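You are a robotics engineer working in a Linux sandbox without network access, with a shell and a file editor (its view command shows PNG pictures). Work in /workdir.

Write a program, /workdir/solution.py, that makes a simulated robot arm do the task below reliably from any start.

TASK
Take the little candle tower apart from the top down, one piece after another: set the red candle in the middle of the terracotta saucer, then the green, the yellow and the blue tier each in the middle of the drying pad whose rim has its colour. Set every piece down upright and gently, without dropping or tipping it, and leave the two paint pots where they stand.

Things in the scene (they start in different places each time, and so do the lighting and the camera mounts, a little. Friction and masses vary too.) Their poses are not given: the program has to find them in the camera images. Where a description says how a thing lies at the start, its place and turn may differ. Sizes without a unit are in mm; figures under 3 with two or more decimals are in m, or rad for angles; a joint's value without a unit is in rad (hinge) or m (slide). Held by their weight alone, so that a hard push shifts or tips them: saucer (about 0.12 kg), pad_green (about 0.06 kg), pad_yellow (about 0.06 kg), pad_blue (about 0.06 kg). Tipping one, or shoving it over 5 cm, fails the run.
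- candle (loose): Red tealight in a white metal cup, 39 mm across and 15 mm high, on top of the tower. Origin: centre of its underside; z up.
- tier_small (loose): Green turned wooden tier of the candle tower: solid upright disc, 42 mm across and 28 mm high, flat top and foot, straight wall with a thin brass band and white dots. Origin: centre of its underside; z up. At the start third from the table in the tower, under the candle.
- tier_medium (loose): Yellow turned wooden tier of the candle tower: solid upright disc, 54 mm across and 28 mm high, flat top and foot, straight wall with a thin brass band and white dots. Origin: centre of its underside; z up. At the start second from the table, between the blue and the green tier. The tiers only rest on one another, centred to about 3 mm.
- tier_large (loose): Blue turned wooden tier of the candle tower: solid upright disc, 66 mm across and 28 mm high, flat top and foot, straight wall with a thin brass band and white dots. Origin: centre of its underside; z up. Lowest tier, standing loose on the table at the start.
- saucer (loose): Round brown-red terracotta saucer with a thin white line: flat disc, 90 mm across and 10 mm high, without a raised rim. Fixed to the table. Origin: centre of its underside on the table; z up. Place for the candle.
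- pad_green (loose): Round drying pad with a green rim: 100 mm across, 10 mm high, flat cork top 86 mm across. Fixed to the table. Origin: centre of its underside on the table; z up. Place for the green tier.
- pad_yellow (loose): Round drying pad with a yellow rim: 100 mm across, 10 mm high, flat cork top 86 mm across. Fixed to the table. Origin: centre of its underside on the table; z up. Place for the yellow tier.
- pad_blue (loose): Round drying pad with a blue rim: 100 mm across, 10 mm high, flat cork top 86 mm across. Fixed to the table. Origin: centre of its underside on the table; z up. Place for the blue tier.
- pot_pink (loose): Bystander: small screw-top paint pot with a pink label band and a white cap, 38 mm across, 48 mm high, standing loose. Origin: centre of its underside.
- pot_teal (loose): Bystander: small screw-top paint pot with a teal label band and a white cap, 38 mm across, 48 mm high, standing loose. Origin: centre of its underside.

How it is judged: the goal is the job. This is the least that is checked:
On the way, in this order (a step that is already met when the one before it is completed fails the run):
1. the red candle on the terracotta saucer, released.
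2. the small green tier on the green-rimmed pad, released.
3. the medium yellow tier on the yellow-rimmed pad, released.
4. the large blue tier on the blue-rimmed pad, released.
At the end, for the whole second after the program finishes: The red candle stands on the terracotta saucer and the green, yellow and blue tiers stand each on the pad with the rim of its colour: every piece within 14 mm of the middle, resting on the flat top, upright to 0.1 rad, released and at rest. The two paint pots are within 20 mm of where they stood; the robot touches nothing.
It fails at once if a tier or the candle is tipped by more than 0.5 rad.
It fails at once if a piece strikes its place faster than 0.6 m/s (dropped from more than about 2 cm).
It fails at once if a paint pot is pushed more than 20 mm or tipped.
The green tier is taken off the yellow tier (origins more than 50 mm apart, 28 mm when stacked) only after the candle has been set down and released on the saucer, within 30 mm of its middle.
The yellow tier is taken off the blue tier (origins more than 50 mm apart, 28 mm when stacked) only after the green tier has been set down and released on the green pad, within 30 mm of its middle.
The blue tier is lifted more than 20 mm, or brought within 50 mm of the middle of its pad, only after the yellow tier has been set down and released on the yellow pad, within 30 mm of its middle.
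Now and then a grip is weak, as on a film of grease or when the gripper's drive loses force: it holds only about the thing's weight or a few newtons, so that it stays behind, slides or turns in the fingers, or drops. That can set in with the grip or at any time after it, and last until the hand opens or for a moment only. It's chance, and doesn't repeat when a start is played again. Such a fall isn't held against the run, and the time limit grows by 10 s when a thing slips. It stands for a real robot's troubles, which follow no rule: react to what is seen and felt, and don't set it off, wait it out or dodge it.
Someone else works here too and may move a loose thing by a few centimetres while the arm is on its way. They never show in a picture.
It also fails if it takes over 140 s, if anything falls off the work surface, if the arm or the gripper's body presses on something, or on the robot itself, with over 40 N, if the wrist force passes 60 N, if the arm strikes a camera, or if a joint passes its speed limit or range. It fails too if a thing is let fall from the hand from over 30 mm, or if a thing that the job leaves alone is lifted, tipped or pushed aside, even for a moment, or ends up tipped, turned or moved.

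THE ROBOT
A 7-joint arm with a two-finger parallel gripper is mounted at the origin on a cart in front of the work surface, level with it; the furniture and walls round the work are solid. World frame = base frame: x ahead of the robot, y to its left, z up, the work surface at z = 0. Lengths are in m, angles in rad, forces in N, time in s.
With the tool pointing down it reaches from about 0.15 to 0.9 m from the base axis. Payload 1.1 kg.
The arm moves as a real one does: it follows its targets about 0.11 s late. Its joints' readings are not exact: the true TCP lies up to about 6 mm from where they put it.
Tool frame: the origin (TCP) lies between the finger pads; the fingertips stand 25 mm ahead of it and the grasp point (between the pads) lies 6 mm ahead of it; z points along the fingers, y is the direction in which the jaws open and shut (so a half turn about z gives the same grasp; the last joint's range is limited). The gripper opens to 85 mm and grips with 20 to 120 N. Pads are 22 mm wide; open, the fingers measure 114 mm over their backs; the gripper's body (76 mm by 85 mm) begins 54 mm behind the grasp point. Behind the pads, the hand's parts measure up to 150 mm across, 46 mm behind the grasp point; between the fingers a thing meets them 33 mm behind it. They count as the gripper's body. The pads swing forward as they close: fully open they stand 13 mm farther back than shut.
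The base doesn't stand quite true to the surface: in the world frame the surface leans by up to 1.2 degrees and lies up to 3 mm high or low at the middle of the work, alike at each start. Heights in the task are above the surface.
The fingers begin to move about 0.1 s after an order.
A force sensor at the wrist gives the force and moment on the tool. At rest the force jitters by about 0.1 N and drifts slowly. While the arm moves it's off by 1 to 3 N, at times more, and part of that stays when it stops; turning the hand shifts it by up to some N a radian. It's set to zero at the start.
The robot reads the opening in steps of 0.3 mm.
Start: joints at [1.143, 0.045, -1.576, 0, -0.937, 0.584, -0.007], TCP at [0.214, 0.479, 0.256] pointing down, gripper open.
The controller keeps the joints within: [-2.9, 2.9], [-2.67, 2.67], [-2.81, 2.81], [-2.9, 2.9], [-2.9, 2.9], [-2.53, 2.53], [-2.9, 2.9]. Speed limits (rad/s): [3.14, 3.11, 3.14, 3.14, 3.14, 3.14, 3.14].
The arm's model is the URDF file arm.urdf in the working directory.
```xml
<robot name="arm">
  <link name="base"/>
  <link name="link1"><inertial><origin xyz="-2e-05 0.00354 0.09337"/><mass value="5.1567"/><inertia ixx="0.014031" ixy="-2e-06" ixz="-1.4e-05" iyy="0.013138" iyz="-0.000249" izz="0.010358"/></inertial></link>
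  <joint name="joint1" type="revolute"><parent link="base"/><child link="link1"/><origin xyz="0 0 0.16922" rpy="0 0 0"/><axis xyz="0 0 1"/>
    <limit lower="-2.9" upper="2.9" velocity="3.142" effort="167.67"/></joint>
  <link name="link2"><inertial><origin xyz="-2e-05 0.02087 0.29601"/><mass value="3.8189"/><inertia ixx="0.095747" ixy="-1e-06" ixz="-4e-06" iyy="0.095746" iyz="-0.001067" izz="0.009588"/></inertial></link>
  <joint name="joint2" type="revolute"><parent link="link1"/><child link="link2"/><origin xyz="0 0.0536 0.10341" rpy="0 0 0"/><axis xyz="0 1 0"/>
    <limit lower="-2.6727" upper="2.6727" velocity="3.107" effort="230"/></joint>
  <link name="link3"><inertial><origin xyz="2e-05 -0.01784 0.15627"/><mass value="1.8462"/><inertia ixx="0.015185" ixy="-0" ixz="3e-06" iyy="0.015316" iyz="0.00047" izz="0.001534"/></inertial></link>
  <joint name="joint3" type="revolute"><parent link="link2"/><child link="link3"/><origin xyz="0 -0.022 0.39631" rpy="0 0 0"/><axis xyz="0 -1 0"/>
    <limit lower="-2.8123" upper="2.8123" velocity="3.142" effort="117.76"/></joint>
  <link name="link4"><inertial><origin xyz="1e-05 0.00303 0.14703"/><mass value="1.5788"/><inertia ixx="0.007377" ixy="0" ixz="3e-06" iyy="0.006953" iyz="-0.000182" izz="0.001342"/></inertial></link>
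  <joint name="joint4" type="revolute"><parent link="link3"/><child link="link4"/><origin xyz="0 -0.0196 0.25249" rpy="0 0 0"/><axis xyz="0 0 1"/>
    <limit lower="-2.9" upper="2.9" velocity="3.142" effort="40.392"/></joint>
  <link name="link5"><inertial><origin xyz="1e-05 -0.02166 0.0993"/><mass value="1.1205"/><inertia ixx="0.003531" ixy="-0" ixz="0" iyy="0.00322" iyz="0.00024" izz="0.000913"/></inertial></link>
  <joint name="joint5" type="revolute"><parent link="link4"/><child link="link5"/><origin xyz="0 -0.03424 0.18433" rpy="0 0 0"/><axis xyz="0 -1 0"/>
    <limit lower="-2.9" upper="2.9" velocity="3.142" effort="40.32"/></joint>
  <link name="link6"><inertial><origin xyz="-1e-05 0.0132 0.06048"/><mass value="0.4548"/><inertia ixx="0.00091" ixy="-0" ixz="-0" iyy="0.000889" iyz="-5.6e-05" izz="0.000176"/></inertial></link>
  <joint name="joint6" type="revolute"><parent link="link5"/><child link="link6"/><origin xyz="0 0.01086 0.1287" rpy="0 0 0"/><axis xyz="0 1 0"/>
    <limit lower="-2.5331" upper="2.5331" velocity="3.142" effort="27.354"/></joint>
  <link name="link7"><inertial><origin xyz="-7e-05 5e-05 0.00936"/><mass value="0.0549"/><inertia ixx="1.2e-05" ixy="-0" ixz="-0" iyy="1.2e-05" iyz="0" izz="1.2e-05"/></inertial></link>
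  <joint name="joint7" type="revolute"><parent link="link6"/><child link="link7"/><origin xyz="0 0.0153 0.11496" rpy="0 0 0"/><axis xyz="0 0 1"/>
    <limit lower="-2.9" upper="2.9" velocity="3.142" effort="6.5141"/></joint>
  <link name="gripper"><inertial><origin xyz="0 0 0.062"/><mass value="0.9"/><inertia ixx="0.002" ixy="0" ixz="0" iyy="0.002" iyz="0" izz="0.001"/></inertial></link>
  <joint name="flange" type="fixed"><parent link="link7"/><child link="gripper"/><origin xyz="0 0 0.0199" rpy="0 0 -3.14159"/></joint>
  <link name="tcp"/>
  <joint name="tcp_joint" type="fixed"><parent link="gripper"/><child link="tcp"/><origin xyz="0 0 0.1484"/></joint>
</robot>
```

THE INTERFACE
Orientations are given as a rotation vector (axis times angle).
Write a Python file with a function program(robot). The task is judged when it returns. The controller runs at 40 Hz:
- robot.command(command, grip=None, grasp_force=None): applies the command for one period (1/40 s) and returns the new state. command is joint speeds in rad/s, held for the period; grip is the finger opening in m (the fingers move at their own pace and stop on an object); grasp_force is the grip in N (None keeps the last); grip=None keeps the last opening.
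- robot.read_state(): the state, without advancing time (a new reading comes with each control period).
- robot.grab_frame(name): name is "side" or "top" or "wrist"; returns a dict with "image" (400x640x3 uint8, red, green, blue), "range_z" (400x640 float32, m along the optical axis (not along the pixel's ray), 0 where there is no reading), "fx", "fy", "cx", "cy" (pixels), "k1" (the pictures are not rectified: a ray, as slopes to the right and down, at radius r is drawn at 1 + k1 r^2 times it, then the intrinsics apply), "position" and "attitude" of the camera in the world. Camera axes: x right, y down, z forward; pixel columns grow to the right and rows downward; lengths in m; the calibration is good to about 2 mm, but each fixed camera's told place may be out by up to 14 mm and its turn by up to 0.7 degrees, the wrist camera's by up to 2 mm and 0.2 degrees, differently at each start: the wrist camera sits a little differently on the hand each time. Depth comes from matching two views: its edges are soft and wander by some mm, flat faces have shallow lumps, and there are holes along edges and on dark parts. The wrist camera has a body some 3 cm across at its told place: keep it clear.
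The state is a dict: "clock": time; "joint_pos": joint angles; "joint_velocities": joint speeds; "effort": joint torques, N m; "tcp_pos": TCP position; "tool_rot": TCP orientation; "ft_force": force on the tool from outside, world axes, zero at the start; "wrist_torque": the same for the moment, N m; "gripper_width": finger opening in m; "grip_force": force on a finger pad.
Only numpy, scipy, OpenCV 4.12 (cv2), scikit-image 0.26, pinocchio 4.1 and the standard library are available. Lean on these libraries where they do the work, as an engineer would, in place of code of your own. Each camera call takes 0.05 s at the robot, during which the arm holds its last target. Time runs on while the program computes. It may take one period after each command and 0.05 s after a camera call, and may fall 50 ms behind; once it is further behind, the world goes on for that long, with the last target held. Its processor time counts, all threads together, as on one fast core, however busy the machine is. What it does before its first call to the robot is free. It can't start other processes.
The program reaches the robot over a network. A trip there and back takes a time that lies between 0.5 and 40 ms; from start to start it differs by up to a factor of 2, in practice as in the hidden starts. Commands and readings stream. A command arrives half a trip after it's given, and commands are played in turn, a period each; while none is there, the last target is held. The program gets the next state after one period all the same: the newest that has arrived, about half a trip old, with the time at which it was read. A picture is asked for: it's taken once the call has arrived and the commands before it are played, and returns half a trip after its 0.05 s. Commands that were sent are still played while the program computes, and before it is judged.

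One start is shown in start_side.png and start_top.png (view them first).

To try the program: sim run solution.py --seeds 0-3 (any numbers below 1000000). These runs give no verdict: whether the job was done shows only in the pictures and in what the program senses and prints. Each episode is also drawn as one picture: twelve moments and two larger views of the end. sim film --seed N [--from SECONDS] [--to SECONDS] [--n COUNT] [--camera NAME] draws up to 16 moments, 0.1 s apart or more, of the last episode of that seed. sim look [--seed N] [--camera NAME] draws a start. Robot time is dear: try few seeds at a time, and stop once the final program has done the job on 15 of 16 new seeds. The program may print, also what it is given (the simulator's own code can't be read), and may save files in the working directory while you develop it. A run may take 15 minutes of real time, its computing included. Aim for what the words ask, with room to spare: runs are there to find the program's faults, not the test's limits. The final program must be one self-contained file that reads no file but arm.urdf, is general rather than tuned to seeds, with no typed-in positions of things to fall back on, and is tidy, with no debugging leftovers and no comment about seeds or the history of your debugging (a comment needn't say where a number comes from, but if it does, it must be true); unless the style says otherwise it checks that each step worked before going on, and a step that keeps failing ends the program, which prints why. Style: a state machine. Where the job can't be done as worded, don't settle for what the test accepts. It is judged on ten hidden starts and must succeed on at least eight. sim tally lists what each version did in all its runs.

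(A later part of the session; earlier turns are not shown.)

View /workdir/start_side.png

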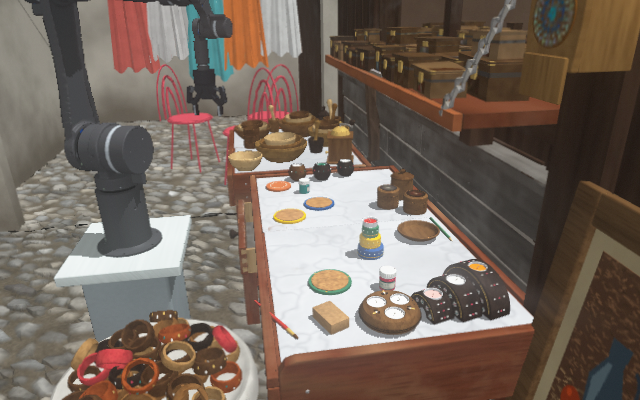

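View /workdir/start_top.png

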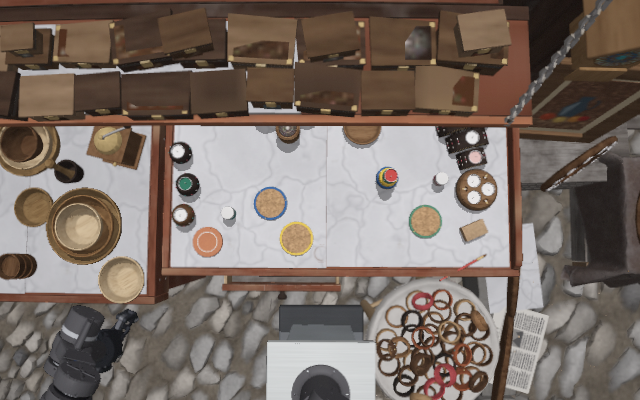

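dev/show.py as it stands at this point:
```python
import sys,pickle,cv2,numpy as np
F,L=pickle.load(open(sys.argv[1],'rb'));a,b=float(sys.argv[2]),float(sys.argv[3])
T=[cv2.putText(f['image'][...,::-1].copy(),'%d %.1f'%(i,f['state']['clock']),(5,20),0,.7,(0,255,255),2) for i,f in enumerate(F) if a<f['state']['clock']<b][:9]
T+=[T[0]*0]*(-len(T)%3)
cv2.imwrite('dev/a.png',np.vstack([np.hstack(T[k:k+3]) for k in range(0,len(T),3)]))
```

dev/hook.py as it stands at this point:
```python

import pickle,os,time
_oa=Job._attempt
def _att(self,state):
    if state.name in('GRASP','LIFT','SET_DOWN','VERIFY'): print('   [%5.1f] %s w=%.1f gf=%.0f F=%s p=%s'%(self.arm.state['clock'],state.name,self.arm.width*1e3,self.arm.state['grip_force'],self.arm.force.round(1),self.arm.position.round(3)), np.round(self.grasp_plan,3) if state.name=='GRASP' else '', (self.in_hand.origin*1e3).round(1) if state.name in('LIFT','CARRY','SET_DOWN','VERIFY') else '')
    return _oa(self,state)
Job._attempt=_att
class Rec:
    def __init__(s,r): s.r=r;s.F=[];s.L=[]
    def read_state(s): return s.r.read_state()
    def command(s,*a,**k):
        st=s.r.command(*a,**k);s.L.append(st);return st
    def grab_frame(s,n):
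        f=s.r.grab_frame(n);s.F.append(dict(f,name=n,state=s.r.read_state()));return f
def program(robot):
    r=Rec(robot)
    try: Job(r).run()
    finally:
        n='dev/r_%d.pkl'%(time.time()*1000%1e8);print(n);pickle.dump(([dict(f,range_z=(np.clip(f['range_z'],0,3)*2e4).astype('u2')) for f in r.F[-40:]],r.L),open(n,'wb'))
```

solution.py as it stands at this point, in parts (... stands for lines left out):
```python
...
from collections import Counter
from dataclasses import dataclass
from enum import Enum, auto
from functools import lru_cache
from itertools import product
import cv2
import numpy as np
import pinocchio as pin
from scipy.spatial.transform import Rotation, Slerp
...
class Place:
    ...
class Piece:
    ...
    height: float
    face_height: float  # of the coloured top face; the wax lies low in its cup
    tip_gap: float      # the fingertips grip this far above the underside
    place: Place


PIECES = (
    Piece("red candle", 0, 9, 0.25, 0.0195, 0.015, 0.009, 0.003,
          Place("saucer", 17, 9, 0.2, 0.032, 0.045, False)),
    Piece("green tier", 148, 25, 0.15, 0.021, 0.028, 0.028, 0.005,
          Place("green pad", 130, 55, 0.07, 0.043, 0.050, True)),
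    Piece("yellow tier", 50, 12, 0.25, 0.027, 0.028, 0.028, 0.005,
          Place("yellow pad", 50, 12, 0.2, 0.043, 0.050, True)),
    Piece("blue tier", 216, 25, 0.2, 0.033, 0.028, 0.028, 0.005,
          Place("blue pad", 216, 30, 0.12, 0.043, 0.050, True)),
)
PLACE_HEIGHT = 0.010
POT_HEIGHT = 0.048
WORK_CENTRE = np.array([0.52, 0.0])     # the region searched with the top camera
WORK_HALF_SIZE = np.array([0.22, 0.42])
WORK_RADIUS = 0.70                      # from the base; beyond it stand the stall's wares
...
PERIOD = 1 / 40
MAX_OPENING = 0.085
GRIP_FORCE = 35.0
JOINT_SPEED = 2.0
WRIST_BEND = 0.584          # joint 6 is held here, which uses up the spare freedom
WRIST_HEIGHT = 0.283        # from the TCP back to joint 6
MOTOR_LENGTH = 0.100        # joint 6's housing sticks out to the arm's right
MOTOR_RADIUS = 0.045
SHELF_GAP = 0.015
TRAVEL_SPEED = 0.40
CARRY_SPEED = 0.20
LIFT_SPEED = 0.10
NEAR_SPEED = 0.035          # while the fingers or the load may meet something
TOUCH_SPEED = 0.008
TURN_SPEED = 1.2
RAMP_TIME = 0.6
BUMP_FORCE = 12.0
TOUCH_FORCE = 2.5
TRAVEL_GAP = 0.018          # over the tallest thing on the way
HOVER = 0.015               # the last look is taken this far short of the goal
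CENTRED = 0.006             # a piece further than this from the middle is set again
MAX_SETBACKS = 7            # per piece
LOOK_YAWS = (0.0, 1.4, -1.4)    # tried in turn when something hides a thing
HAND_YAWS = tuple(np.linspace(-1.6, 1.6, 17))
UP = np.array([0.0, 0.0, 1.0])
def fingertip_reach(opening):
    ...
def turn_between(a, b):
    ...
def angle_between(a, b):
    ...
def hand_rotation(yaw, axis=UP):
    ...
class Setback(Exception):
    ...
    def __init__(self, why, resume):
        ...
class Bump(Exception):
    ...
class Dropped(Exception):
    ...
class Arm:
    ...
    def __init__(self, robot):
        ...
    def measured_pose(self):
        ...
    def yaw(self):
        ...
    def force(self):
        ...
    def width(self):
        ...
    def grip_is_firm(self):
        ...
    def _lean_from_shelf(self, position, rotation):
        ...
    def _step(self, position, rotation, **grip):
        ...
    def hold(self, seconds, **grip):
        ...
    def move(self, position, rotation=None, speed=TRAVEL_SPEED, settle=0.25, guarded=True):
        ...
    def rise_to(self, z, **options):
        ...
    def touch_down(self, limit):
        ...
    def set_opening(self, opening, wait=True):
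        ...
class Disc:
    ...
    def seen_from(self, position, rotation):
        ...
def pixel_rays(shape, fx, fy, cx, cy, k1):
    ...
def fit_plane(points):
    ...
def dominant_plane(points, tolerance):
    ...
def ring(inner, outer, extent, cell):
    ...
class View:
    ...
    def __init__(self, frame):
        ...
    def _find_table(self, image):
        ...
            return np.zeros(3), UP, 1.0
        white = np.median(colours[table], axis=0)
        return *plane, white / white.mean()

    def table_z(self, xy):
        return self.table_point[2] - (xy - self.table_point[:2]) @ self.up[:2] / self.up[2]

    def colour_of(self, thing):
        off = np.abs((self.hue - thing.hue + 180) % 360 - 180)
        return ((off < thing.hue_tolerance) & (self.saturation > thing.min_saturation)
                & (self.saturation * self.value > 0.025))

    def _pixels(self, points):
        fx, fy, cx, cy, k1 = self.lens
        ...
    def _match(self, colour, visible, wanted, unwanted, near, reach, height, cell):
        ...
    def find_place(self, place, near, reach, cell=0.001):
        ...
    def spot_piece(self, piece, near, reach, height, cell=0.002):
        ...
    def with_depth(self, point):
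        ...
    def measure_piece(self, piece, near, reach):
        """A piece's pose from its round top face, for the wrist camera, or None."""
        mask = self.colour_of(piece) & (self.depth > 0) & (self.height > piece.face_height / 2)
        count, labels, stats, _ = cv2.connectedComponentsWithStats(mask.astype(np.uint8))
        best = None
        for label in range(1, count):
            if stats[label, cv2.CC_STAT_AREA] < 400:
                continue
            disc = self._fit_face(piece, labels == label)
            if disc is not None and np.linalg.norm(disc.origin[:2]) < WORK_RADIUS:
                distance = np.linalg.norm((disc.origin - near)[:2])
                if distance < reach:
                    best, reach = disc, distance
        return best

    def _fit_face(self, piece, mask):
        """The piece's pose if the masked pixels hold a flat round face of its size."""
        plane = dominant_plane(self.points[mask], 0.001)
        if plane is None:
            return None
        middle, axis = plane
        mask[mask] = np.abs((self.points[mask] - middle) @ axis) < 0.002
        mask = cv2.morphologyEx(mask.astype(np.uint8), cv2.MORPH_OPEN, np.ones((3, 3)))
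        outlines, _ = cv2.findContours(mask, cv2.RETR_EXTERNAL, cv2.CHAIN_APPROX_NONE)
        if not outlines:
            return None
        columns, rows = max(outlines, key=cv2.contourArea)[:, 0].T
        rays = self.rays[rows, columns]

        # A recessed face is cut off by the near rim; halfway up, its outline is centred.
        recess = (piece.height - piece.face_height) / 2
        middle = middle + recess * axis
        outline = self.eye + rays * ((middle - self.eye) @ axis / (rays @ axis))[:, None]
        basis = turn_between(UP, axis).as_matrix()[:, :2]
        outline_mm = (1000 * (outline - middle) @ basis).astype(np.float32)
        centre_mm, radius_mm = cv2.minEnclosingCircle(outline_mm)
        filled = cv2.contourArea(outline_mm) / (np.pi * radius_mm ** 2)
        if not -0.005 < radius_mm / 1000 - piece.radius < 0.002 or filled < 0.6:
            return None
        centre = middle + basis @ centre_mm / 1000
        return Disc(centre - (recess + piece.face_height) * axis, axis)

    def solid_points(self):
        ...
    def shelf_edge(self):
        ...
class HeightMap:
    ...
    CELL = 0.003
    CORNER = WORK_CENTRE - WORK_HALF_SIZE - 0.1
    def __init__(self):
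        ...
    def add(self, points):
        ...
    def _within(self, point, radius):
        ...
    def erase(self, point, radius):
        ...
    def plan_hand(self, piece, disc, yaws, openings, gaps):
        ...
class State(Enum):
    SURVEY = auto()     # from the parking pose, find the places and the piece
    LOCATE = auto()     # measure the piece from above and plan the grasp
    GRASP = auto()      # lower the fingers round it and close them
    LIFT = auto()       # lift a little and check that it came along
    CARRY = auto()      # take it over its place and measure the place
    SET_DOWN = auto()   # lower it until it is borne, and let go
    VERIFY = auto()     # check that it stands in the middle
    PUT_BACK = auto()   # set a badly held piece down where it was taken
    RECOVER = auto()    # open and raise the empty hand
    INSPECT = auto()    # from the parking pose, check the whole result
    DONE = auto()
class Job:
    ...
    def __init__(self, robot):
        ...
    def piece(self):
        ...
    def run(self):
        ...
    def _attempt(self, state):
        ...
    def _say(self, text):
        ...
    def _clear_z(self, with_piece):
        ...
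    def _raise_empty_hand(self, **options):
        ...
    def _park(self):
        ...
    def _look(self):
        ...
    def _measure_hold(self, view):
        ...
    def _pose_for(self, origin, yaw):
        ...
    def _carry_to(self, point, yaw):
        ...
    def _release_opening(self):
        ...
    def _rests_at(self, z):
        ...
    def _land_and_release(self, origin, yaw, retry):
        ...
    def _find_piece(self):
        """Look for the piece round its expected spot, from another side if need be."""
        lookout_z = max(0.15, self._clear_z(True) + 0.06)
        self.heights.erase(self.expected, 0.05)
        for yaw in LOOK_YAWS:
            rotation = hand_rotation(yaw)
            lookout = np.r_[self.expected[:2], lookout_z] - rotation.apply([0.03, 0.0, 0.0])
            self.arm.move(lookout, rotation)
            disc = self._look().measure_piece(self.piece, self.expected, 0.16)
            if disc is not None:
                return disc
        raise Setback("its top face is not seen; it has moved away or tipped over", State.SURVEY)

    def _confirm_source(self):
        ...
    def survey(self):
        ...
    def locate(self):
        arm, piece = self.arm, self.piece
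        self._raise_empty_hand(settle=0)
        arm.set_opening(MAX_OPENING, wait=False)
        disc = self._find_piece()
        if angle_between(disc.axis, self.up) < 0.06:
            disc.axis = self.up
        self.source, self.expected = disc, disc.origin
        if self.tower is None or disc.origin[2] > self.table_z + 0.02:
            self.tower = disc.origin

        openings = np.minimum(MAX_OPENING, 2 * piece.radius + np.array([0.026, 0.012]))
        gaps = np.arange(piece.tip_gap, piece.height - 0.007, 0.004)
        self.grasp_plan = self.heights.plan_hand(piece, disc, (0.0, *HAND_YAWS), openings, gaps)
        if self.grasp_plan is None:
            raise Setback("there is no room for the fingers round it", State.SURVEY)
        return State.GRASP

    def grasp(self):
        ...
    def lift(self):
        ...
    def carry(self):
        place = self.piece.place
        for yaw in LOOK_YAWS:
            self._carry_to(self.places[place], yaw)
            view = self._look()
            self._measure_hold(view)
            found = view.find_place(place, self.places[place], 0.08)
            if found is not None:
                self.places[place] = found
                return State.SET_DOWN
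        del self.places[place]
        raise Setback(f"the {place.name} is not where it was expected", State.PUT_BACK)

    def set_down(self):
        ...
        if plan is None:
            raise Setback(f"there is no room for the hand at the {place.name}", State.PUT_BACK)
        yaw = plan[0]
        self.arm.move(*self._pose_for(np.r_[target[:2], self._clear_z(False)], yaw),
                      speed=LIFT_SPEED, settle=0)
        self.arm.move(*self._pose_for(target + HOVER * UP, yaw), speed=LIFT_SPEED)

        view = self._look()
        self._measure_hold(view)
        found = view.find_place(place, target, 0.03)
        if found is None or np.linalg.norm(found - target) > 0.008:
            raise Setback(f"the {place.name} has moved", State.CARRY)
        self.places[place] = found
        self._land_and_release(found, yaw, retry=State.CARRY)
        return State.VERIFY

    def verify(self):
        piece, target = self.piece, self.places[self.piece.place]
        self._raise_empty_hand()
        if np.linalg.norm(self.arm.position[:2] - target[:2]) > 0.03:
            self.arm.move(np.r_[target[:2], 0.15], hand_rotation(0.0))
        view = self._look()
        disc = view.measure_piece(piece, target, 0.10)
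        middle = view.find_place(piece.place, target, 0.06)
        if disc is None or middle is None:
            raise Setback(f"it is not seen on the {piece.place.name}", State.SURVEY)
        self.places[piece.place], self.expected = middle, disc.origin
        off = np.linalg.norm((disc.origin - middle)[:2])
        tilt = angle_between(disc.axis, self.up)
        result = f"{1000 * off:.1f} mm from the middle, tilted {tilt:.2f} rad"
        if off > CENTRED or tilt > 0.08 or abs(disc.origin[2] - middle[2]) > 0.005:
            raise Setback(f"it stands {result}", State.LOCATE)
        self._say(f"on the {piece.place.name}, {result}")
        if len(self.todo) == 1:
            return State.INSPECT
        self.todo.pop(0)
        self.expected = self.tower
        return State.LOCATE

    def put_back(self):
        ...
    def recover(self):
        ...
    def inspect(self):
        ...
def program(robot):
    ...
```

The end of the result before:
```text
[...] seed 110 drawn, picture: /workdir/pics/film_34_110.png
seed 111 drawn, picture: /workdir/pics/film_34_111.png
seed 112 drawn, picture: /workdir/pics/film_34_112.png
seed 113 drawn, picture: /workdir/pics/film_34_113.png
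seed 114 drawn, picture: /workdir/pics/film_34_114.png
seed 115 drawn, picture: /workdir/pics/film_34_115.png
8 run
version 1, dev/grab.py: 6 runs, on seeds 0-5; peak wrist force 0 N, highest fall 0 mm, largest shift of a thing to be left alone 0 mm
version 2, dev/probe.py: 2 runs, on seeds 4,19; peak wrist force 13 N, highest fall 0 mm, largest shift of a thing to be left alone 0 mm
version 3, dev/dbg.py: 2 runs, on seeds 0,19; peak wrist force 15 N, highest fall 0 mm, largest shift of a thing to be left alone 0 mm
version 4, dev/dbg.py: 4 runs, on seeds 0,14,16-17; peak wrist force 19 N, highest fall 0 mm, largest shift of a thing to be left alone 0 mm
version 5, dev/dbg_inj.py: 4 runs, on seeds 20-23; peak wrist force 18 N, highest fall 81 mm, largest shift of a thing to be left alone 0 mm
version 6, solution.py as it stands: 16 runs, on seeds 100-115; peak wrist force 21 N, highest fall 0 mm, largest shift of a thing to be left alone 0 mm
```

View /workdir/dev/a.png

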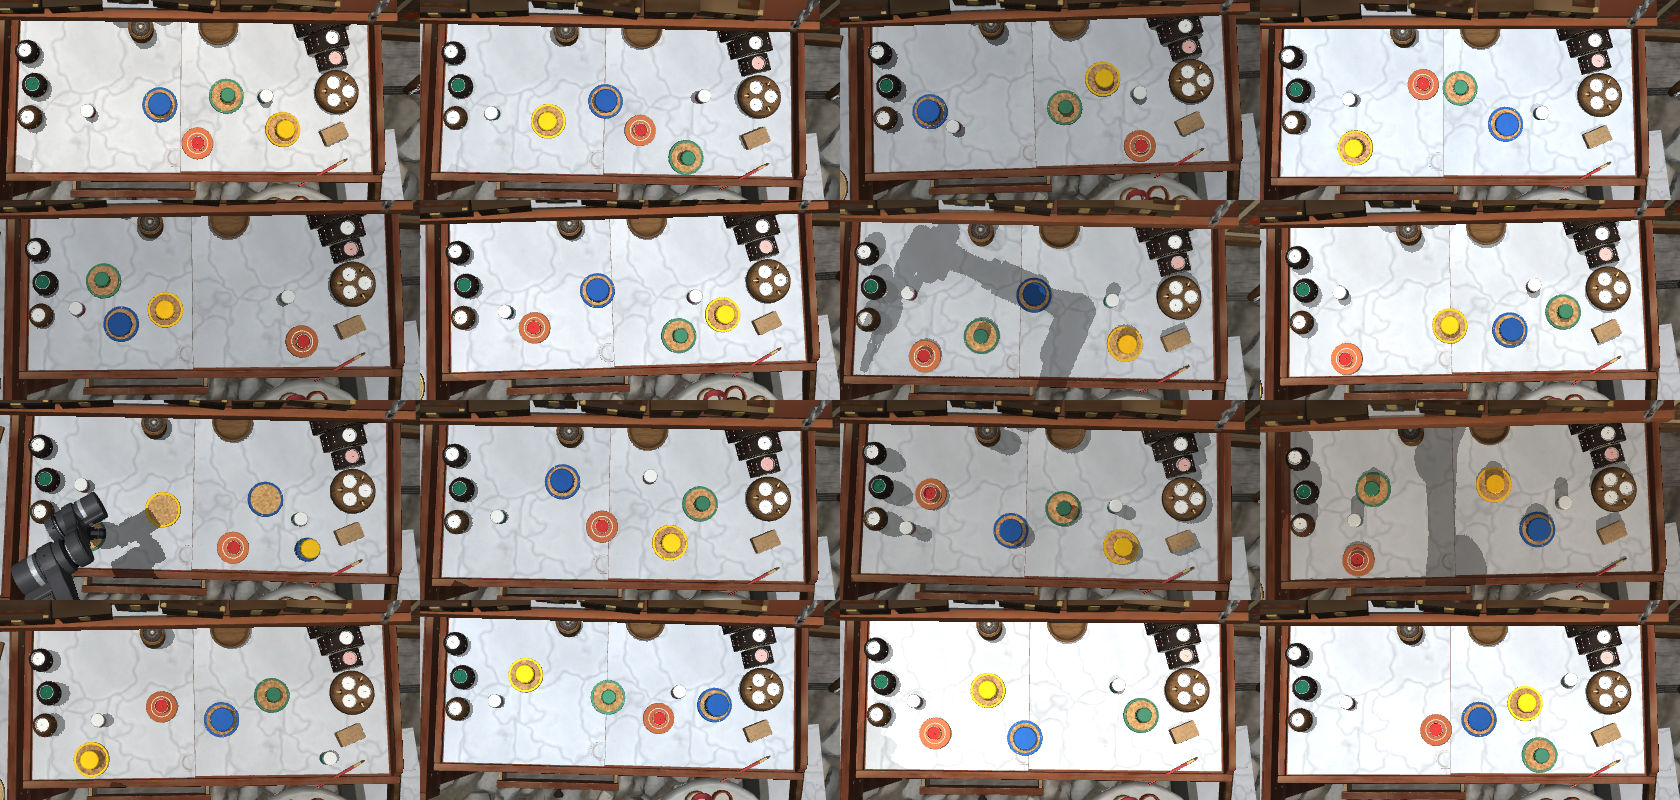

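```bash
cd /workdir; sed "s/Job(r).run()/Job(r).run()/; s/^class Rec:/MAX_SETBACKS=3\nclass Rec:/" dev/hook.py > dev/h2.py; cat solution.py dev/h2.py > dev/dbg.py; sim film --seed 108 --from 52 --to 78 --camera wrist; sim run dev/dbg.py --seeds 108
```

```text
picture: /workdir/pics/part_1_108.png
seed 108: ran (49.93 s, 0.35 s of it while the program computed)
  peaks (forces smoothed over 0.04 s; joint_speed as a share of its limit): {'wrist_N': 13.19, 'joint_speed': 0.4}; upsets: ['saucer was moved 27 mm at 1.9 s']
  printed:
       [  3.2] GRASP w=85.0 gf=0 F=[-0.2 -0.6  0. ] p=[ 0.408 -0.343  0.177] [0.    0.065 0.003] 
       [  7.3] LIFT w=35.7 gf=34 F=[-1.5  1.2 13. ] p=[ 0.442 -0.332  0.111]  [-0.7 -0.7 27.1]
       [ 11.2] SET_DOWN w=35.7 gf=35 F=[ 0.5 -0.6 -0.2] p=[ 0.449 -0.115  0.131]  [-1.2  0.4 27.4]
       [ 16.2] VERIFY w=55.1 gf=0 F=[ 0.2 -0.5  0.2] p=[ 0.437 -0.126  0.036]  [-0.9  0.3 27.3]
      18.1 s  red candle: on the saucer, 0.8 mm from the middle, tilted 0.00 rad
       [ 19.5] GRASP w=85.0 gf=0 F=[0.3 0.2 0.2] p=[ 0.411 -0.332  0.163] [0.    0.068 0.005] 
       [ 23.9] LIFT w=40.9 gf=36 F=[-0.7  1.2  9.8] p=[ 0.442 -0.331  0.085]  [-0.2 -1.1 28.7]
       [ 29.6] SET_DOWN w=40.9 gf=35 F=[ 0.4 -0.4 -0.4] p=[0.464 0.27  0.105]  [ 0.5 -0.2 28.8]
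       [ 34.3] VERIFY w=58.0 gf=0 F=[-0.  -0.2  0. ] p=[0.464 0.285 0.035]  [ 0.4 -0.1 28.8]
      36.1 s  green tier: VERIFY failed: it is not seen on the green pad
       [ 39.8] GRASP w=85.0 gf=0 F=[ 0.1 -0.1 -0.1] p=[0.434 0.27  0.161] [0.    0.068 0.005] 
      42.1 s  green tier: GRASP failed: it has moved
       [ 44.2] GRASP w=85.0 gf=0 F=[ 0.2 -0.2 -0.2] p=[0.434 0.285 0.161] [0.    0.068 0.005] 
      48.5 s  green tier: GRASP failed: it has moved
    Giving up on the green tier: it has moved.
    dev/r_16112211.pkl
seed 108 drawn, picture: /workdir/pics/film_35_108.png
1 run
```

```bash
cd /workdir; python dev/show.py dev/r_16112211.pkl 29 60; cat > dev/t4.py <<'E'
import sys;sys.path.insert(0,'/workdir')
from solution import *
import pickle
F,L=pickle.load(open(sys.argv[1],'rb'));oc=cv2.minEnclosingCircle
def mc(o):
    r=oc(o);print('   r %.1f fill %.2f'%(r[1],cv2.contourArea(o)/np.pi/r[1]**2),end='');return r
cv2.minEnclosingCircle=mc;T=[]
for f in F:
    if f['name']!='wrist':continue
    f['range_z']=(f['range_z']/2e4).astype('f4');v=View(f);P=PIECES[0 if f['state']['clock']<18.5 else 1]
    print('%.1f'%f['state']['clock'],end='');d=v.measure_piece(P,f['state']['tcp_pos'],.1);print(d and d.origin.round(4))
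    if f['state']['clock']>29:
        m=v.colour_of(P)&(v.height>.014);im=f['image'][...,::-1]
        T.append(cv2.resize(np.vstack([cv2.convertScaleAbs(im,alpha=2.5)[120:350,270:450],np.dstack([m*255,(v.depth>0)*100,m*255]).astype('u1')[120:350,270:450]]),None,fx=1.4,fy=1.4))
cv2.imwrite('dev/b.png',np.hstack(T))
E
python dev/t4.py dev/r_16112211.pkl
```

View /workdir/dev/a.png

View /workdir/dev/b.png

```text
3.3   r 17.8 fill 0.95   r 32.5 fill 0.09[ 0.4408 -0.3325  0.0845]
5.2   r 17.7 fill 0.92[ 0.4416 -0.3318  0.0845]
6.8   r 17.5 fill 0.91[ 0.4416 -0.3317  0.0845]
8.6   r 17.5 fill 0.90   r 21.4 fill 0.14[ 0.4409 -0.3328  0.0989]
11.2   r 17.5 fill 0.90[ 0.449  -0.1164  0.105 ]
13.7   r 17.5 fill 0.90[ 0.4372 -0.1268  0.0269]
18.1   r 17.9 fill 0.94[ 0.4363 -0.1277  0.0094]
19.6   r 20.0 fill 0.89[ 0.4405 -0.3321  0.0568]
21.4   r 19.7 fill 0.92[ 0.4419 -0.3317  0.0567]
23.4   r 19.7 fill 0.93[ 0.4424 -0.3312  0.0568]
25.1   r 20.3 fill 0.88[ 0.4423 -0.3319  0.0712]
29.7   r 20.2 fill 0.88[0.4648 0.2701 0.0768]
31.8   r 20.3 fill 0.89[0.4645 0.2844 0.0244]
36.1   r 14.1 fill 0.29   r 7.7 fill 0.35None
39.8   r 19.2 fill 0.93[0.4641 0.2849 0.0073]
42.1   r 18.4 fill 0.59None
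44.3   r 19.6 fill 0.91[0.4642 0.2846 0.0072]
46.5   r 18.1 fill 0.60[0.4608 0.2817 0.0073]
48.5   r 19.4 fill 0.85[0.4645 0.2851 0.0074]
```

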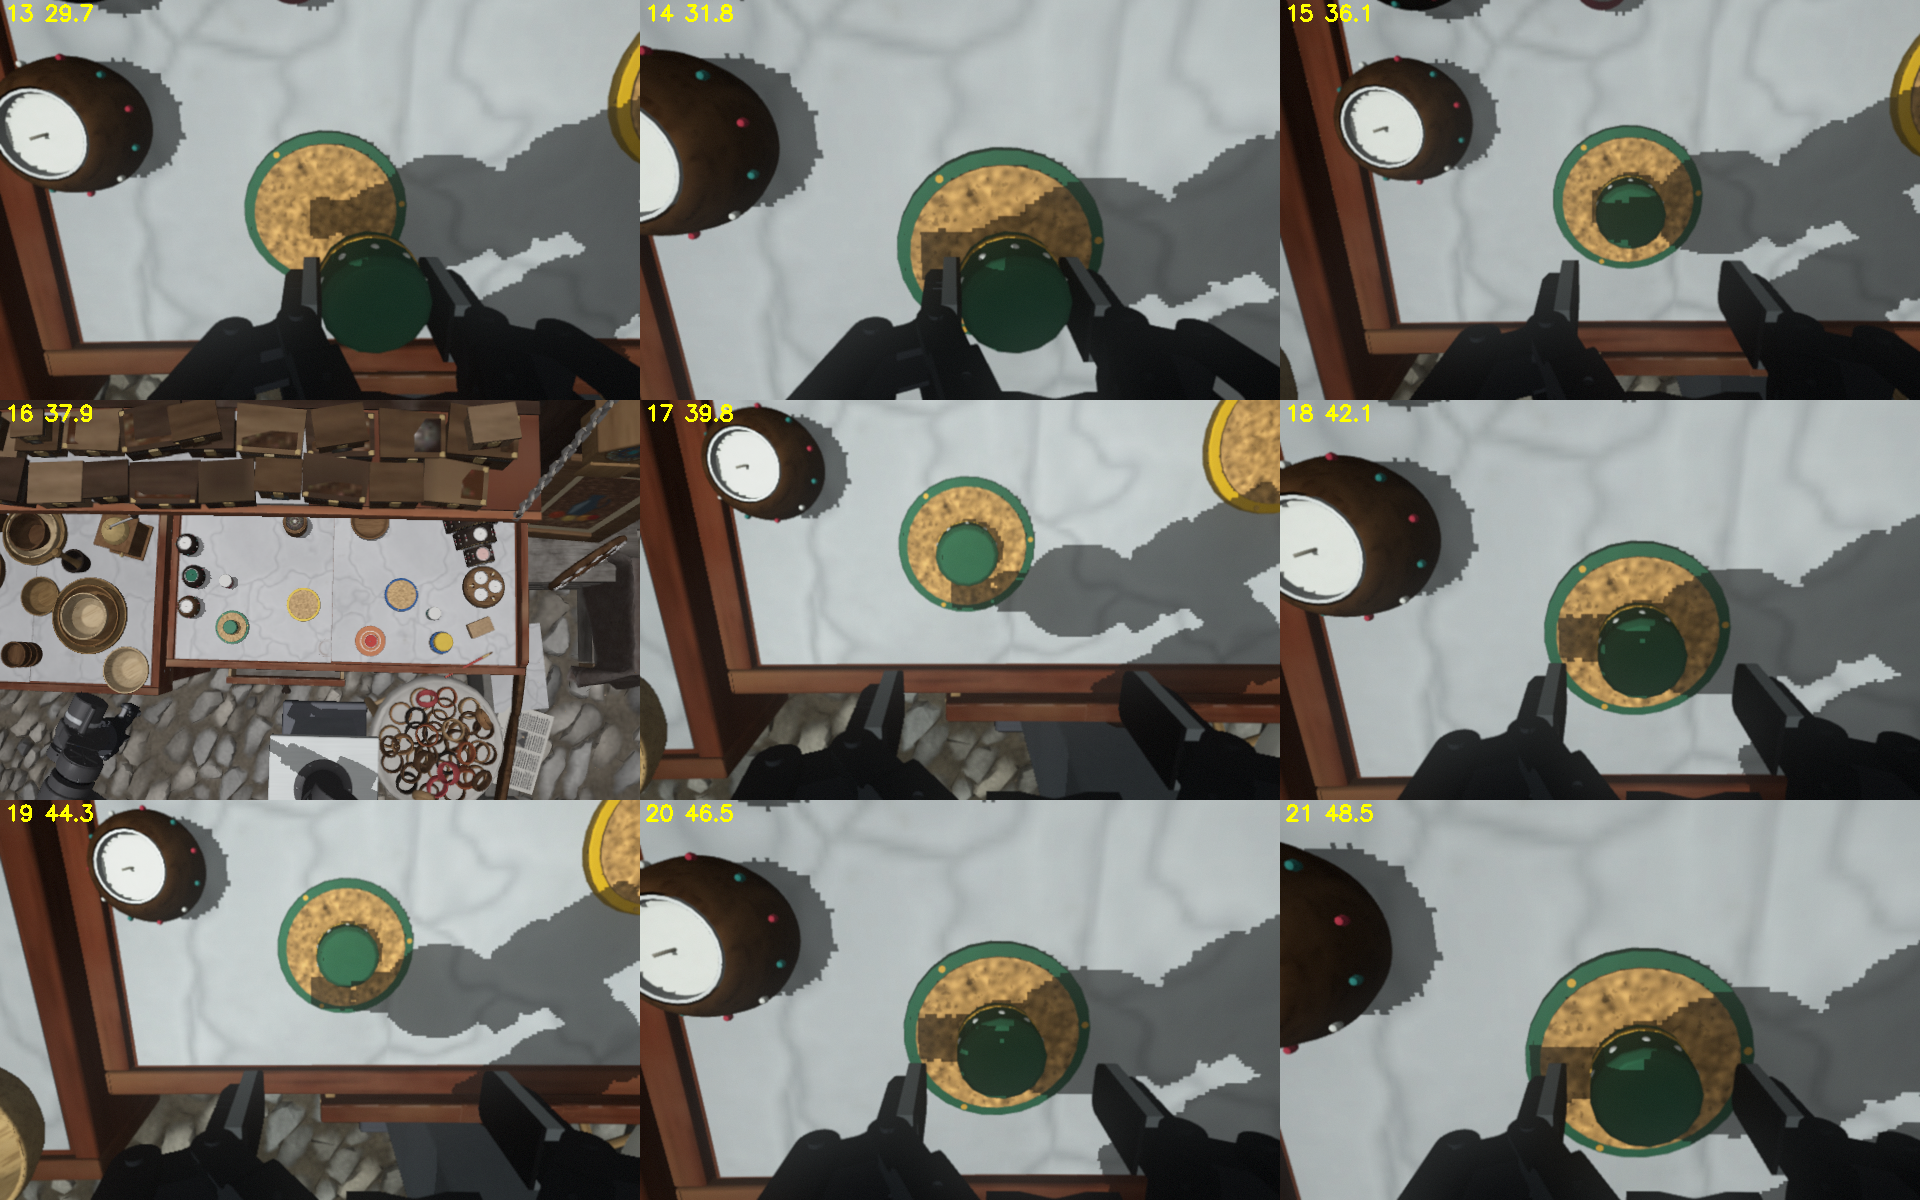

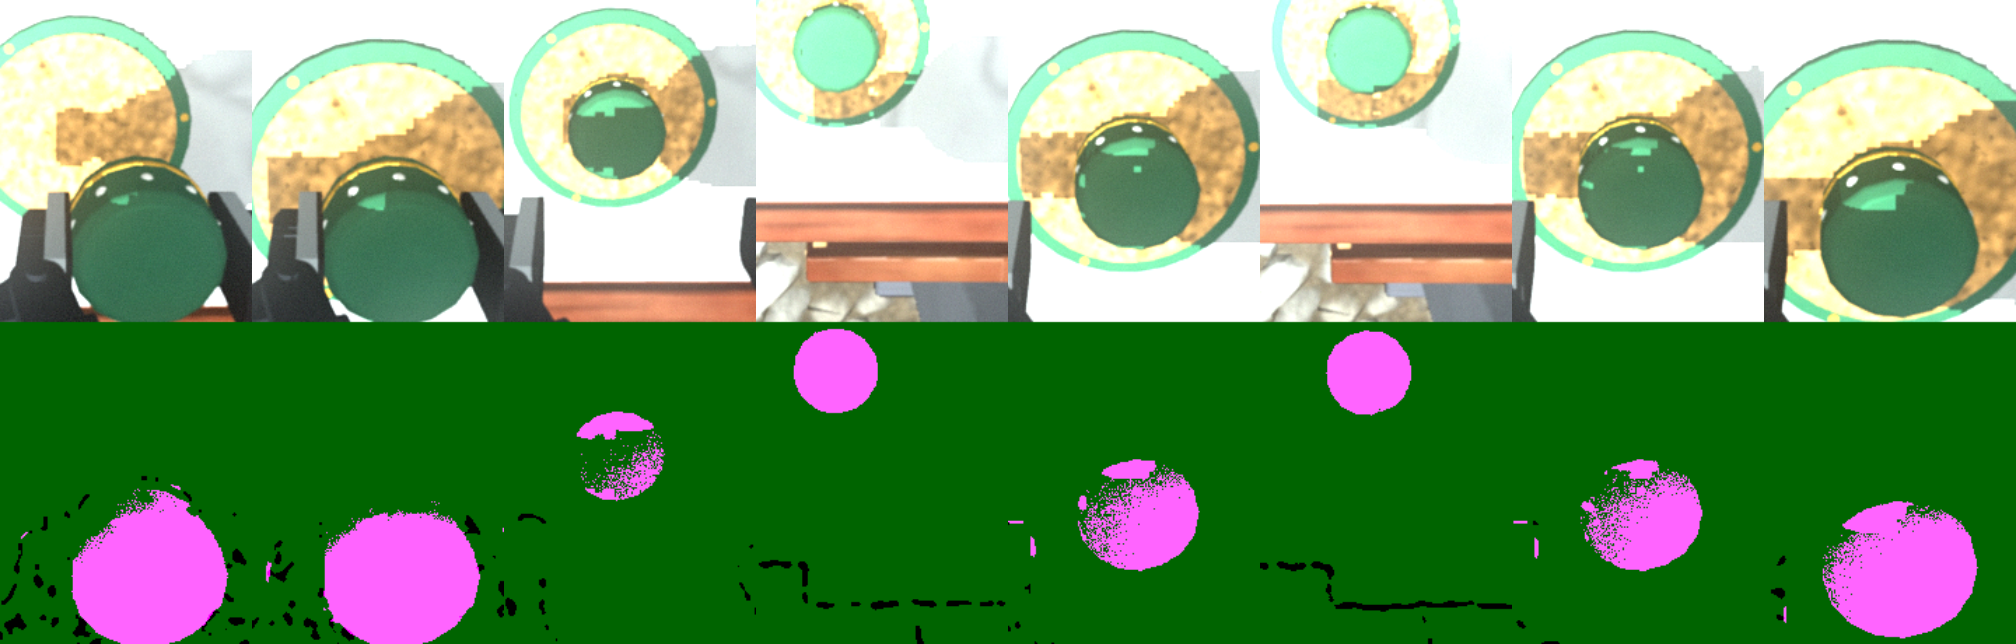

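```bash
cd /workdir; cp solution.py dev/v6.py; python - <<'E'
s=open('solution.py').read()
def rep(a,b):
    global s
    assert s.count(a)==1,(s.count(a),a)
    s=s.replace(a,b)
rep('"red candle", 0, 9, 0.25','"red candle", 1, 7, 0.25')
rep('148, 25, 0.15','135, 35, 0.12')
rep('216, 25, 0.2,','216, 30, 0.15,')
rep('''    def colour_of(self, thing):
''','''    def colour_of(self, thing, slack=1.0):
        """The pixels of a thing's colour; `slack` widens the limits."""
''')
rep('''        return ((off < thing.hue_tolerance) & (self.saturation > thing.min_saturation)
                & (self.saturation * self.value > 0.025))''','''        return ((off < thing.hue_tolerance * slack)
                & (self.saturation > thing.min_saturation / slack)
                & (self.saturation * self.value > 0.025 / slack))''')
rep('''        mask = self.colour_of(piece) & (self.depth > 0) & (self.height > piece.face_height / 2)
''','''        # Glare tints a face that lies in the hand's shadow, so the colour limits are wide.
        mask = (self.colour_of(piece, slack=1.6) & (self.depth > 0)
                & (self.height > 0.6 * piece.face_height))
''')
rep('''            disc = self._look().measure_piece(self.piece, self.expected, 0.16)
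            if disc is not None:
                return disc
''','''            view = self._look()
            disc = view.measure_piece(self.piece, self.expected, 0.16)
            if disc is not None:
                return view, disc
''')
rep('''        """Look for the piece round its expected spot, from another side if need be."""''','''        """Look for the piece round its expected spot, from another side if need be.

        Returns the view that shows it and its pose.
        """''')
rep("        disc = self._find_piece()","        _, disc = self._find_piece()")
i=s.index("        if np.linalg.norm(self.arm.position[:2] - target[:2]) > 0.03:");j=s.index("        self.places[piece.place], self.expected = middle")
s=s[:i]+'''        self.expected, disc = target, None
        if np.linalg.norm((self.arm.position - target)[:2]) < 0.03:
            view = self._look()
            disc = view.measure_piece(piece, target, 0.10)
        if disc is None:
            view, disc = self._find_piece()
        middle = view.find_place(piece.place, target, 0.06)
        if middle is None:
            raise Setback(f"the {piece.place.name} is not seen under it", State.SURVEY)
'''+s[j:]
open('solution.py','w').write(s)
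E
python dev/t4.py dev/r_16112211.pkl; python dev/t1.py | cut -c1-100 | head -41 | awk -F'[][]' '{split($2,a,", ");for(i=1;i<=8;i++){v=a[i]+0;if(NR==1||v<lo[i])lo[i]=v;if(v>hi[i])hi[i]=v}}END{for(i=1;i<=8;i++)print lo[i],hi[i]}'
cat > dev/marg.py <<'E'

import collections
_M=collections.defaultdict(list);_oc=cv2.minEnclosingCircle;_last=[None]
def _mc(o):
    r=_oc(o);_last[0]=(round(r[1],1),round(cv2.contourArea(o)/np.pi/r[1]**2,2));return r
cv2.minEnclosingCircle=_mc
_ff=View._fit_face
def _f(s,p,m):
    d=_ff(s,p,m)
    if d is not None:_M[p.name].append(_last[0])
    return d
View._fit_face=_f
_mp=View.measure_piece
def _m(s,p,*a):
    d=_mp(s,p,*a)
    if d is None:_M[p.name].append('MISS')
    return d
View.measure_piece=_m
_om=View._match
def _mm(s,*a):
    r=_om(s,*a);_M['match'].append((round(float(r[1]),2),round(float(r[2]),2)));return r
View._match=_mm
def program(robot):
    j=Job(robot);j.run()
    for k,v in _M.items():print(k,v)
E
cat solution.py dev/marg.py > dev/dbg.py; sim run dev/dbg.py --seeds 108,111,114
```

```text
3.3   r 17.9 fill 0.96   r 23.7 fill 0.10[ 0.4407 -0.3326  0.0845]
5.2   r 17.8 fill 0.92[ 0.4415 -0.332   0.0845]
6.8   r 17.7 fill 0.91[ 0.4415 -0.3318  0.0846]
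8.6   r 17.6 fill 0.90[ 0.4409 -0.3327  0.0989]
11.2   r 17.6 fill 0.89[ 0.4487 -0.1166  0.105 ]
13.7   r 17.6 fill 0.89[ 0.4369 -0.1268  0.0269]
18.1   r 18.1 fill 0.94[ 0.4363 -0.1277  0.0094]
19.6   r 19.9 fill 0.91[ 0.4406 -0.332   0.0568]
21.4   r 19.6 fill 0.92[ 0.4417 -0.3315  0.0567]
23.4   r 19.7 fill 0.93[ 0.4424 -0.3313  0.0568]
25.1   r 20.3 fill 0.88[ 0.4425 -0.332   0.0712]
29.7   r 20.3 fill 0.89[0.4647 0.27   0.0768]
31.8   r 20.3 fill 0.89[0.4644 0.2844 0.0244]
36.1   r 19.6 fill 0.92[0.4643 0.2847 0.0072]
39.8   r 19.2 fill 0.93[0.4641 0.285  0.0073]
42.1   r 19.4 fill 0.94[0.4643 0.2854 0.0073]
44.3   r 19.8 fill 0.89[0.4642 0.2843 0.0072]
46.5   r 19.7 fill 0.92[0.4644 0.2852 0.0073]
48.5   r 19.6 fill 0.93[0.4646 0.2853 0.0073]
0.69 0.93
0.64 0.83
0.77 0.88
0.7 0.81
0.95 0.99
0 0.85
0.26 0.43
0.14 0.26
seed 108: ran (93.37 s, 0.1 s of it while the program computed)
  peaks (forces smoothed over 0.04 s; joint_speed as a share of its limit): {'wrist_N': 16.24, 'joint_speed': 0.4}; upsets: ['saucer was moved 27 mm at 1.9 s']
  printed:
      18.0 s  red candle: on the saucer, 1.1 mm from the middle, tilted 0.00 rad
      36.0 s  green tier: on the green pad, 1.1 mm from the middle, tilted 0.00 rad
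      53.9 s  yellow tier: on the yellow pad, 0.6 mm from the middle, tilted 0.00 rad
      61.7 s  blue tier: LIFT failed: it is not held firmly
      70.1 s  blue tier: LIFT failed: it is not held firmly
      89.2 s  blue tier: on the blue pad, 0.5 mm from the middle, tilted 0.00 rad
    Done: every piece stands on its place.
    match [(0.91, 1.0), (0.78, 1.0), (0.81, 1.0), (0.77, 1.0), (0.98, 1.0), (0.99, 0.72), (0.97, 0.63), (0.98, 1.0), (0.87, 0.72), (0.88, 0.63), (0.83, 1.0), (0.93, 0.65), (0.93, 0.57), (0.89, 1.0), (0.87, 0.62), (0.89, 0.55), (0.88, 0.77), (0.91, 1.0), (0.98, 1.0), (0.77, 1.0), (0.99, 1.0), (0.83, 1.0), (0.98, 1.0), (0.74, 1.0), (0.73, 1.0)]
    red candle [(17.9, 0.96), (17.8, 0.91), (17.7, 0.9), (17.5, 0.9), (17.6, 0.9), (17.5, 0.9), (18.2, 0.93)]
    green tier [(19.9, 0.91), (19.7, 0.93), (19.8, 0.93), (20.4, 0.89), (20.3, 0.89), (20.1, 0.9), (19.4, 0.92)]
    yellow tier [(25.8, 0.92), (26.0, 0.91), (25.8, 0.94), (26.9, 0.87), (26.5, 0.9), (26.5, 0.9), (25.5, 0.93)]
    blue tier [(31.7, 0.93), (31.6, 0.94), (31.6, 0.95), (32.5, 0.91), (31.8, 0.95), (31.8, 0.93), (31.6, 0.95), (31.7, 0.94), (32.4, 0.92), (32.3, 0.92), (32.0, 0.92), (31.8, 0.93), (31.7, 0.94), (32.2, 0.92), (32.3, 0.91), (32.4, 0.91), (31.8, 0.93)]
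seed 111: ran (70.64 s, 0.09 s of it while the program computed)
  peaks (forces smoothed over 0.04 s; joint_speed as a share of its limit): {'wrist_N': 15.83, 'joint_speed': 0.33}
  printed:
      17.8 s  red candle: on the saucer, 0.3 mm from the middle, tilted 0.00 rad
      34.4 s  green tier: on the green pad, 0.4 mm from the middle, tilted 0.01 rad
      50.2 s  yellow tier: on the yellow pad, 0.8 mm from the middle, tilted 0.00 rad
      66.5 s  blue tier: on the blue pad, 2.5 mm from the middle, tilted 0.00 rad
    Done: every piece stands on its place.
    match [(0.89, 1.0), (0.78, 1.0), (0.84, 1.0), (0.78, 1.0), (0.96, 1.0), (0.97, 0.87), (0.89, 0.62), (0.93, 1.0), (0.88, 0.7), (0.9, 0.62), (0.85, 1.0), (0.81, 0.67), (0.74, 0.56), (0.67, 1.0), (0.9, 0.63), (0.91, 0.53), (0.9, 0.74), (0.9, 1.0), (0.95, 1.0), (0.8, 1.0), (0.97, 1.0), (0.85, 1.0), (0.99, 1.0), (0.76, 1.0), (0.74, 1.0)]
    red candle [(17.9, 0.96), (17.7, 0.92), (17.7, 0.91), (17.6, 0.9), (17.6, 0.9), (17.7, 0.89), (18.0, 0.94)]
    green tier [(19.8, 0.91), (19.9, 0.92), (19.8, 0.92), (20.3, 0.88), (20.4, 0.87), (20.1, 0.89), (19.7, 0.91), (17.8, 0.74)]
    yellow tier [(25.8, 0.92), (25.7, 0.92), (25.9, 0.93), (27.3, 0.84), (27.1, 0.86), (27.2, 0.86), (25.9, 0.92)]
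    blue tier [(31.7, 0.93), (31.4, 0.95), (31.7, 0.94), (34.0, 0.83), (33.6, 0.85), (34.0, 0.83), (31.9, 0.93)]
seed 114: ran (91.71 s, 0.1 s of it while the program computed)
  peaks (forces smoothed over 0.04 s; joint_speed as a share of its limit): {'wrist_N': 17.6, 'joint_speed': 0.42}
  printed:
      19.2 s  red candle: on the saucer, 1.7 mm from the middle, tilted 0.01 rad
      35.9 s  green tier: on the green pad, 2.4 mm from the middle, tilted 0.01 rad
      43.8 s  yellow tier: CARRY failed: it slipped out of the fingers
      61.2 s  yellow tier: on the yellow pad, 0.3 mm from the middle, tilted 0.00 rad
      69.3 s  blue tier: LIFT failed: it is not held firmly
      88.2 s  blue tier: on the blue pad, 0.7 mm from the middle, tilted 0.00 rad
    Done: every piece stands on its place.
    match [(0.92, 1.0), (0.77, 1.0), (0.83, 1.0), (0.84, 1.0), (0.97, 1.0), (0.96, 1.0), (0.97, 0.62), (0.97, 1.0), (0.85, 0.85), (0.89, 0.64), (0.84, 1.0), (0.9, 0.77), (0.93, 0.56), (0.9, 0.99), (0.87, 0.73), (0.91, 0.53), (0.88, 0.76), (0.91, 1.0), (0.98, 1.0), (0.78, 1.0), (0.99, 1.0), (0.81, 1.0), (0.98, 1.0), (0.83, 1.0), (0.69, 1.0)]
    red candle [(18.0, 0.96), (17.8, 0.92), (17.8, 0.88), (17.4, 0.9), (17.6, 0.9), (17.7, 0.88), (17.9, 0.94)]
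    green tier [(20.2, 0.89), (19.8, 0.91), (19.9, 0.9), (20.2, 0.89), (20.2, 0.88), (20.2, 0.88), (20.4, 0.84)]
    yellow tier [(25.8, 0.91), (25.5, 0.94), (25.9, 0.93), (26.4, 0.89), (25.7, 0.92), (25.8, 0.92), (25.9, 0.94), (26.5, 0.89), (26.3, 0.9), (26.5, 0.89), (25.7, 0.92)]
    blue tier [(31.7, 0.93), (31.6, 0.93), (31.6, 0.95), (32.5, 0.91), (32.4, 0.91), (31.5, 0.93), (31.5, 0.94), (31.5, 0.95), (32.3, 0.9), (32.2, 0.9), (32.2, 0.9), (31.7, 0.94)]
seed 108 drawn, picture: /workdir/pics/film_38_108.png
seed 111 drawn, picture: /workdir/pics/film_38_111.png
seed 114 drawn, picture: /workdir/pics/film_38_114.png
3 run
```

```bash
cd /workdir; sed -i 's|self.value > 0.025 / slack))|self.value > 0.02))|; s|piece.radius < 0.002 or filled < 0.6:|piece.radius < 0.003 or filled < 0.65:|' solution.py; python dev/t4.py dev/r_16112211.pkl | tail -6; sim run solution.py --seeds 200-207 | grep -v drawn
```

```text
36.1   r 19.6 fill 0.92[0.4643 0.2847 0.0072]
39.8   r 19.2 fill 0.93[0.4641 0.285  0.0073]
42.1   r 19.4 fill 0.94[0.4643 0.2854 0.0073]
44.3   r 19.8 fill 0.89[0.4642 0.2843 0.0072]
46.5   r 19.7 fill 0.92[0.4644 0.2852 0.0073]
48.5   r 19.6 fill 0.93[0.4646 0.2853 0.0073]
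seed 200: ran (74.17 s, 0.14 s of it while the program computed)
  peaks (forces smoothed over 0.04 s; joint_speed as a share of its limit): {'wrist_N': 16.57, 'joint_speed': 0.28}
  printed:
      18.8 s  red candle: on the saucer, 0.4 mm from the middle, tilted 0.01 rad
      36.5 s  green tier: on the green pad, 0.9 mm from the middle, tilted 0.01 rad
      54.0 s  yellow tier: on the yellow pad, 0.8 mm from the middle, tilted 0.00 rad
      70.7 s  blue tier: on the blue pad, 0.5 mm from the middle, tilted 0.00 rad
    Done: every piece stands on its place.
seed 201: ran (74.51 s, 0.14 s of it while the program computed)
  peaks (forces smoothed over 0.04 s; joint_speed as a share of its limit): {'wrist_N': 14.4, 'joint_speed': 0.35}
  printed:
      17.9 s  red candle: on the saucer, 1.2 mm from the middle, tilted 0.00 rad
      34.7 s  green tier: on the green pad, 1.2 mm from the middle, tilted 0.01 rad
      52.6 s  yellow tier: on the yellow pad, 1.0 mm from the middle, tilted 0.00 rad
      71.0 s  blue tier: on the blue pad, 1.1 mm from the middle, tilted 0.00 rad
    Done: every piece stands on its place.
seed 202: ran (74.81 s, 0.13 s of it while the program computed)
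  peaks (forces smoothed over 0.04 s; joint_speed as a share of its limit): {'wrist_N': 22.8, 'joint_speed': 0.33}
  printed:
      17.3 s  red candle: on the saucer, 1.0 mm from the middle, tilted 0.01 rad
      33.9 s  green tier: on the green pad, 0.9 mm from the middle, tilted 0.01 rad
      50.7 s  yellow tier: on the yellow pad, 1.2 mm from the middle, tilted 0.01 rad
      54.5 s  blue tier: GRASP failed: something is in the way of the fingers
      71.7 s  blue tier: on the blue pad, 0.8 mm from the middle, tilted 0.00 rad
    Done: every piece stands on its place.
seed 203: ran (70.7 s, 0.15 s of it while the program computed)
  peaks (forces smoothed over 0.04 s; joint_speed as a share of its limit): {'wrist_N': 17.6, 'joint_speed': 0.33}; upsets: ['saucer was moved 23 mm at 10.4 s']
  printed:
      18.5 s  red candle: on the saucer, 0.4 mm from the middle, tilted 0.01 rad
      34.8 s  green tier: on the green pad, 0.1 mm from the middle, tilted 0.01 rad
      50.2 s  yellow tier: on the yellow pad, 2.3 mm from the middle, tilted 0.00 rad
      67.4 s  blue tier: on the blue pad, 1.5 mm from the middle, tilted 0.00 rad
    Done: every piece stands on its place.
seed 204: ran (70.1 s, 0.09 s of it while the program computed)
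  peaks (forces smoothed over 0.04 s; joint_speed as a share of its limit): {'wrist_N': 16.86, 'joint_speed': 0.32}
  printed:
      17.6 s  red candle: on the saucer, 0.8 mm from the middle, tilted 0.01 rad
      33.7 s  green tier: on the green pad, 0.6 mm from the middle, tilted 0.00 rad
      50.1 s  yellow tier: on the yellow pad, 0.9 mm from the middle, tilted 0.00 rad
      66.3 s  blue tier: on the blue pad, 1.0 mm from the middle, tilted 0.00 rad
    Done: every piece stands on its place.
seed 205: ran (72.79 s, 0.12 s of it while the program computed)
  peaks (forces smoothed over 0.04 s; joint_speed as a share of its limit): {'wrist_N': 15.83, 'joint_speed': 0.36}; upsets: ['saucer was moved 21 mm at 6.7 s']
  printed:
      16.9 s  red candle: on the saucer, 1.6 mm from the middle, tilted 0.01 rad
      32.8 s  green tier: on the green pad, 0.4 mm from the middle, tilted 0.00 rad
      50.1 s  yellow tier: on the yellow pad, 0.8 mm from the middle, tilted 0.00 rad
      68.6 s  blue tier: on the blue pad, 0.5 mm from the middle, tilted 0.00 rad
    Done: every piece stands on its place.
seed 206: ran (71.25 s, 0.1 s of it while the program computed)
  peaks (forces smoothed over 0.04 s; joint_speed as a share of its limit): {'wrist_N': 16.32, 'joint_speed': 0.32}; upsets: ['saucer was moved 22 mm at 1.5 s']
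  printed:
      16.9 s  red candle: on the saucer, 1.1 mm from the middle, tilted 0.00 rad
      33.4 s  green tier: on the green pad, 0.6 mm from the middle, tilted 0.01 rad
      49.6 s  yellow tier: on the yellow pad, 0.4 mm from the middle, tilted 0.00 rad
      67.2 s  blue tier: on the blue pad, 0.4 mm from the middle, tilted 0.00 rad
    Done: every piece stands on its place.
seed 207: ran (89.18 s, 0.5 s of it while the program computed)
  peaks (forces smoothed over 0.04 s; joint_speed as a share of its limit): {'wrist_N': 14.4, 'joint_speed': 0.38}; upsets: ['saucer was moved 16 mm at 1.6 s']
  printed:
      25.9 s  red candle: VERIFY failed: its top face is not seen; it has moved away or tipped over
      36.2 s  red candle: LOCATE failed: its top face is not seen; it has moved away or tipped over
      46.5 s  red candle: LOCATE failed: its top face is not seen; it has moved away or tipped over
      56.9 s  red candle: LOCATE failed: its top face is not seen; it has moved away or tipped over
      67.2 s  red candle: LOCATE failed: its top face is not seen; it has moved away or tipped over
      77.5 s  red candle: LOCATE failed: its top face is not seen; it has moved away or tipped over
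      87.8 s  red candle: LOCATE failed: its top face is not seen; it has moved away or tipped over
    Giving up on the red candle: its top face is not seen; it has moved away or tipped over.
8 run
```

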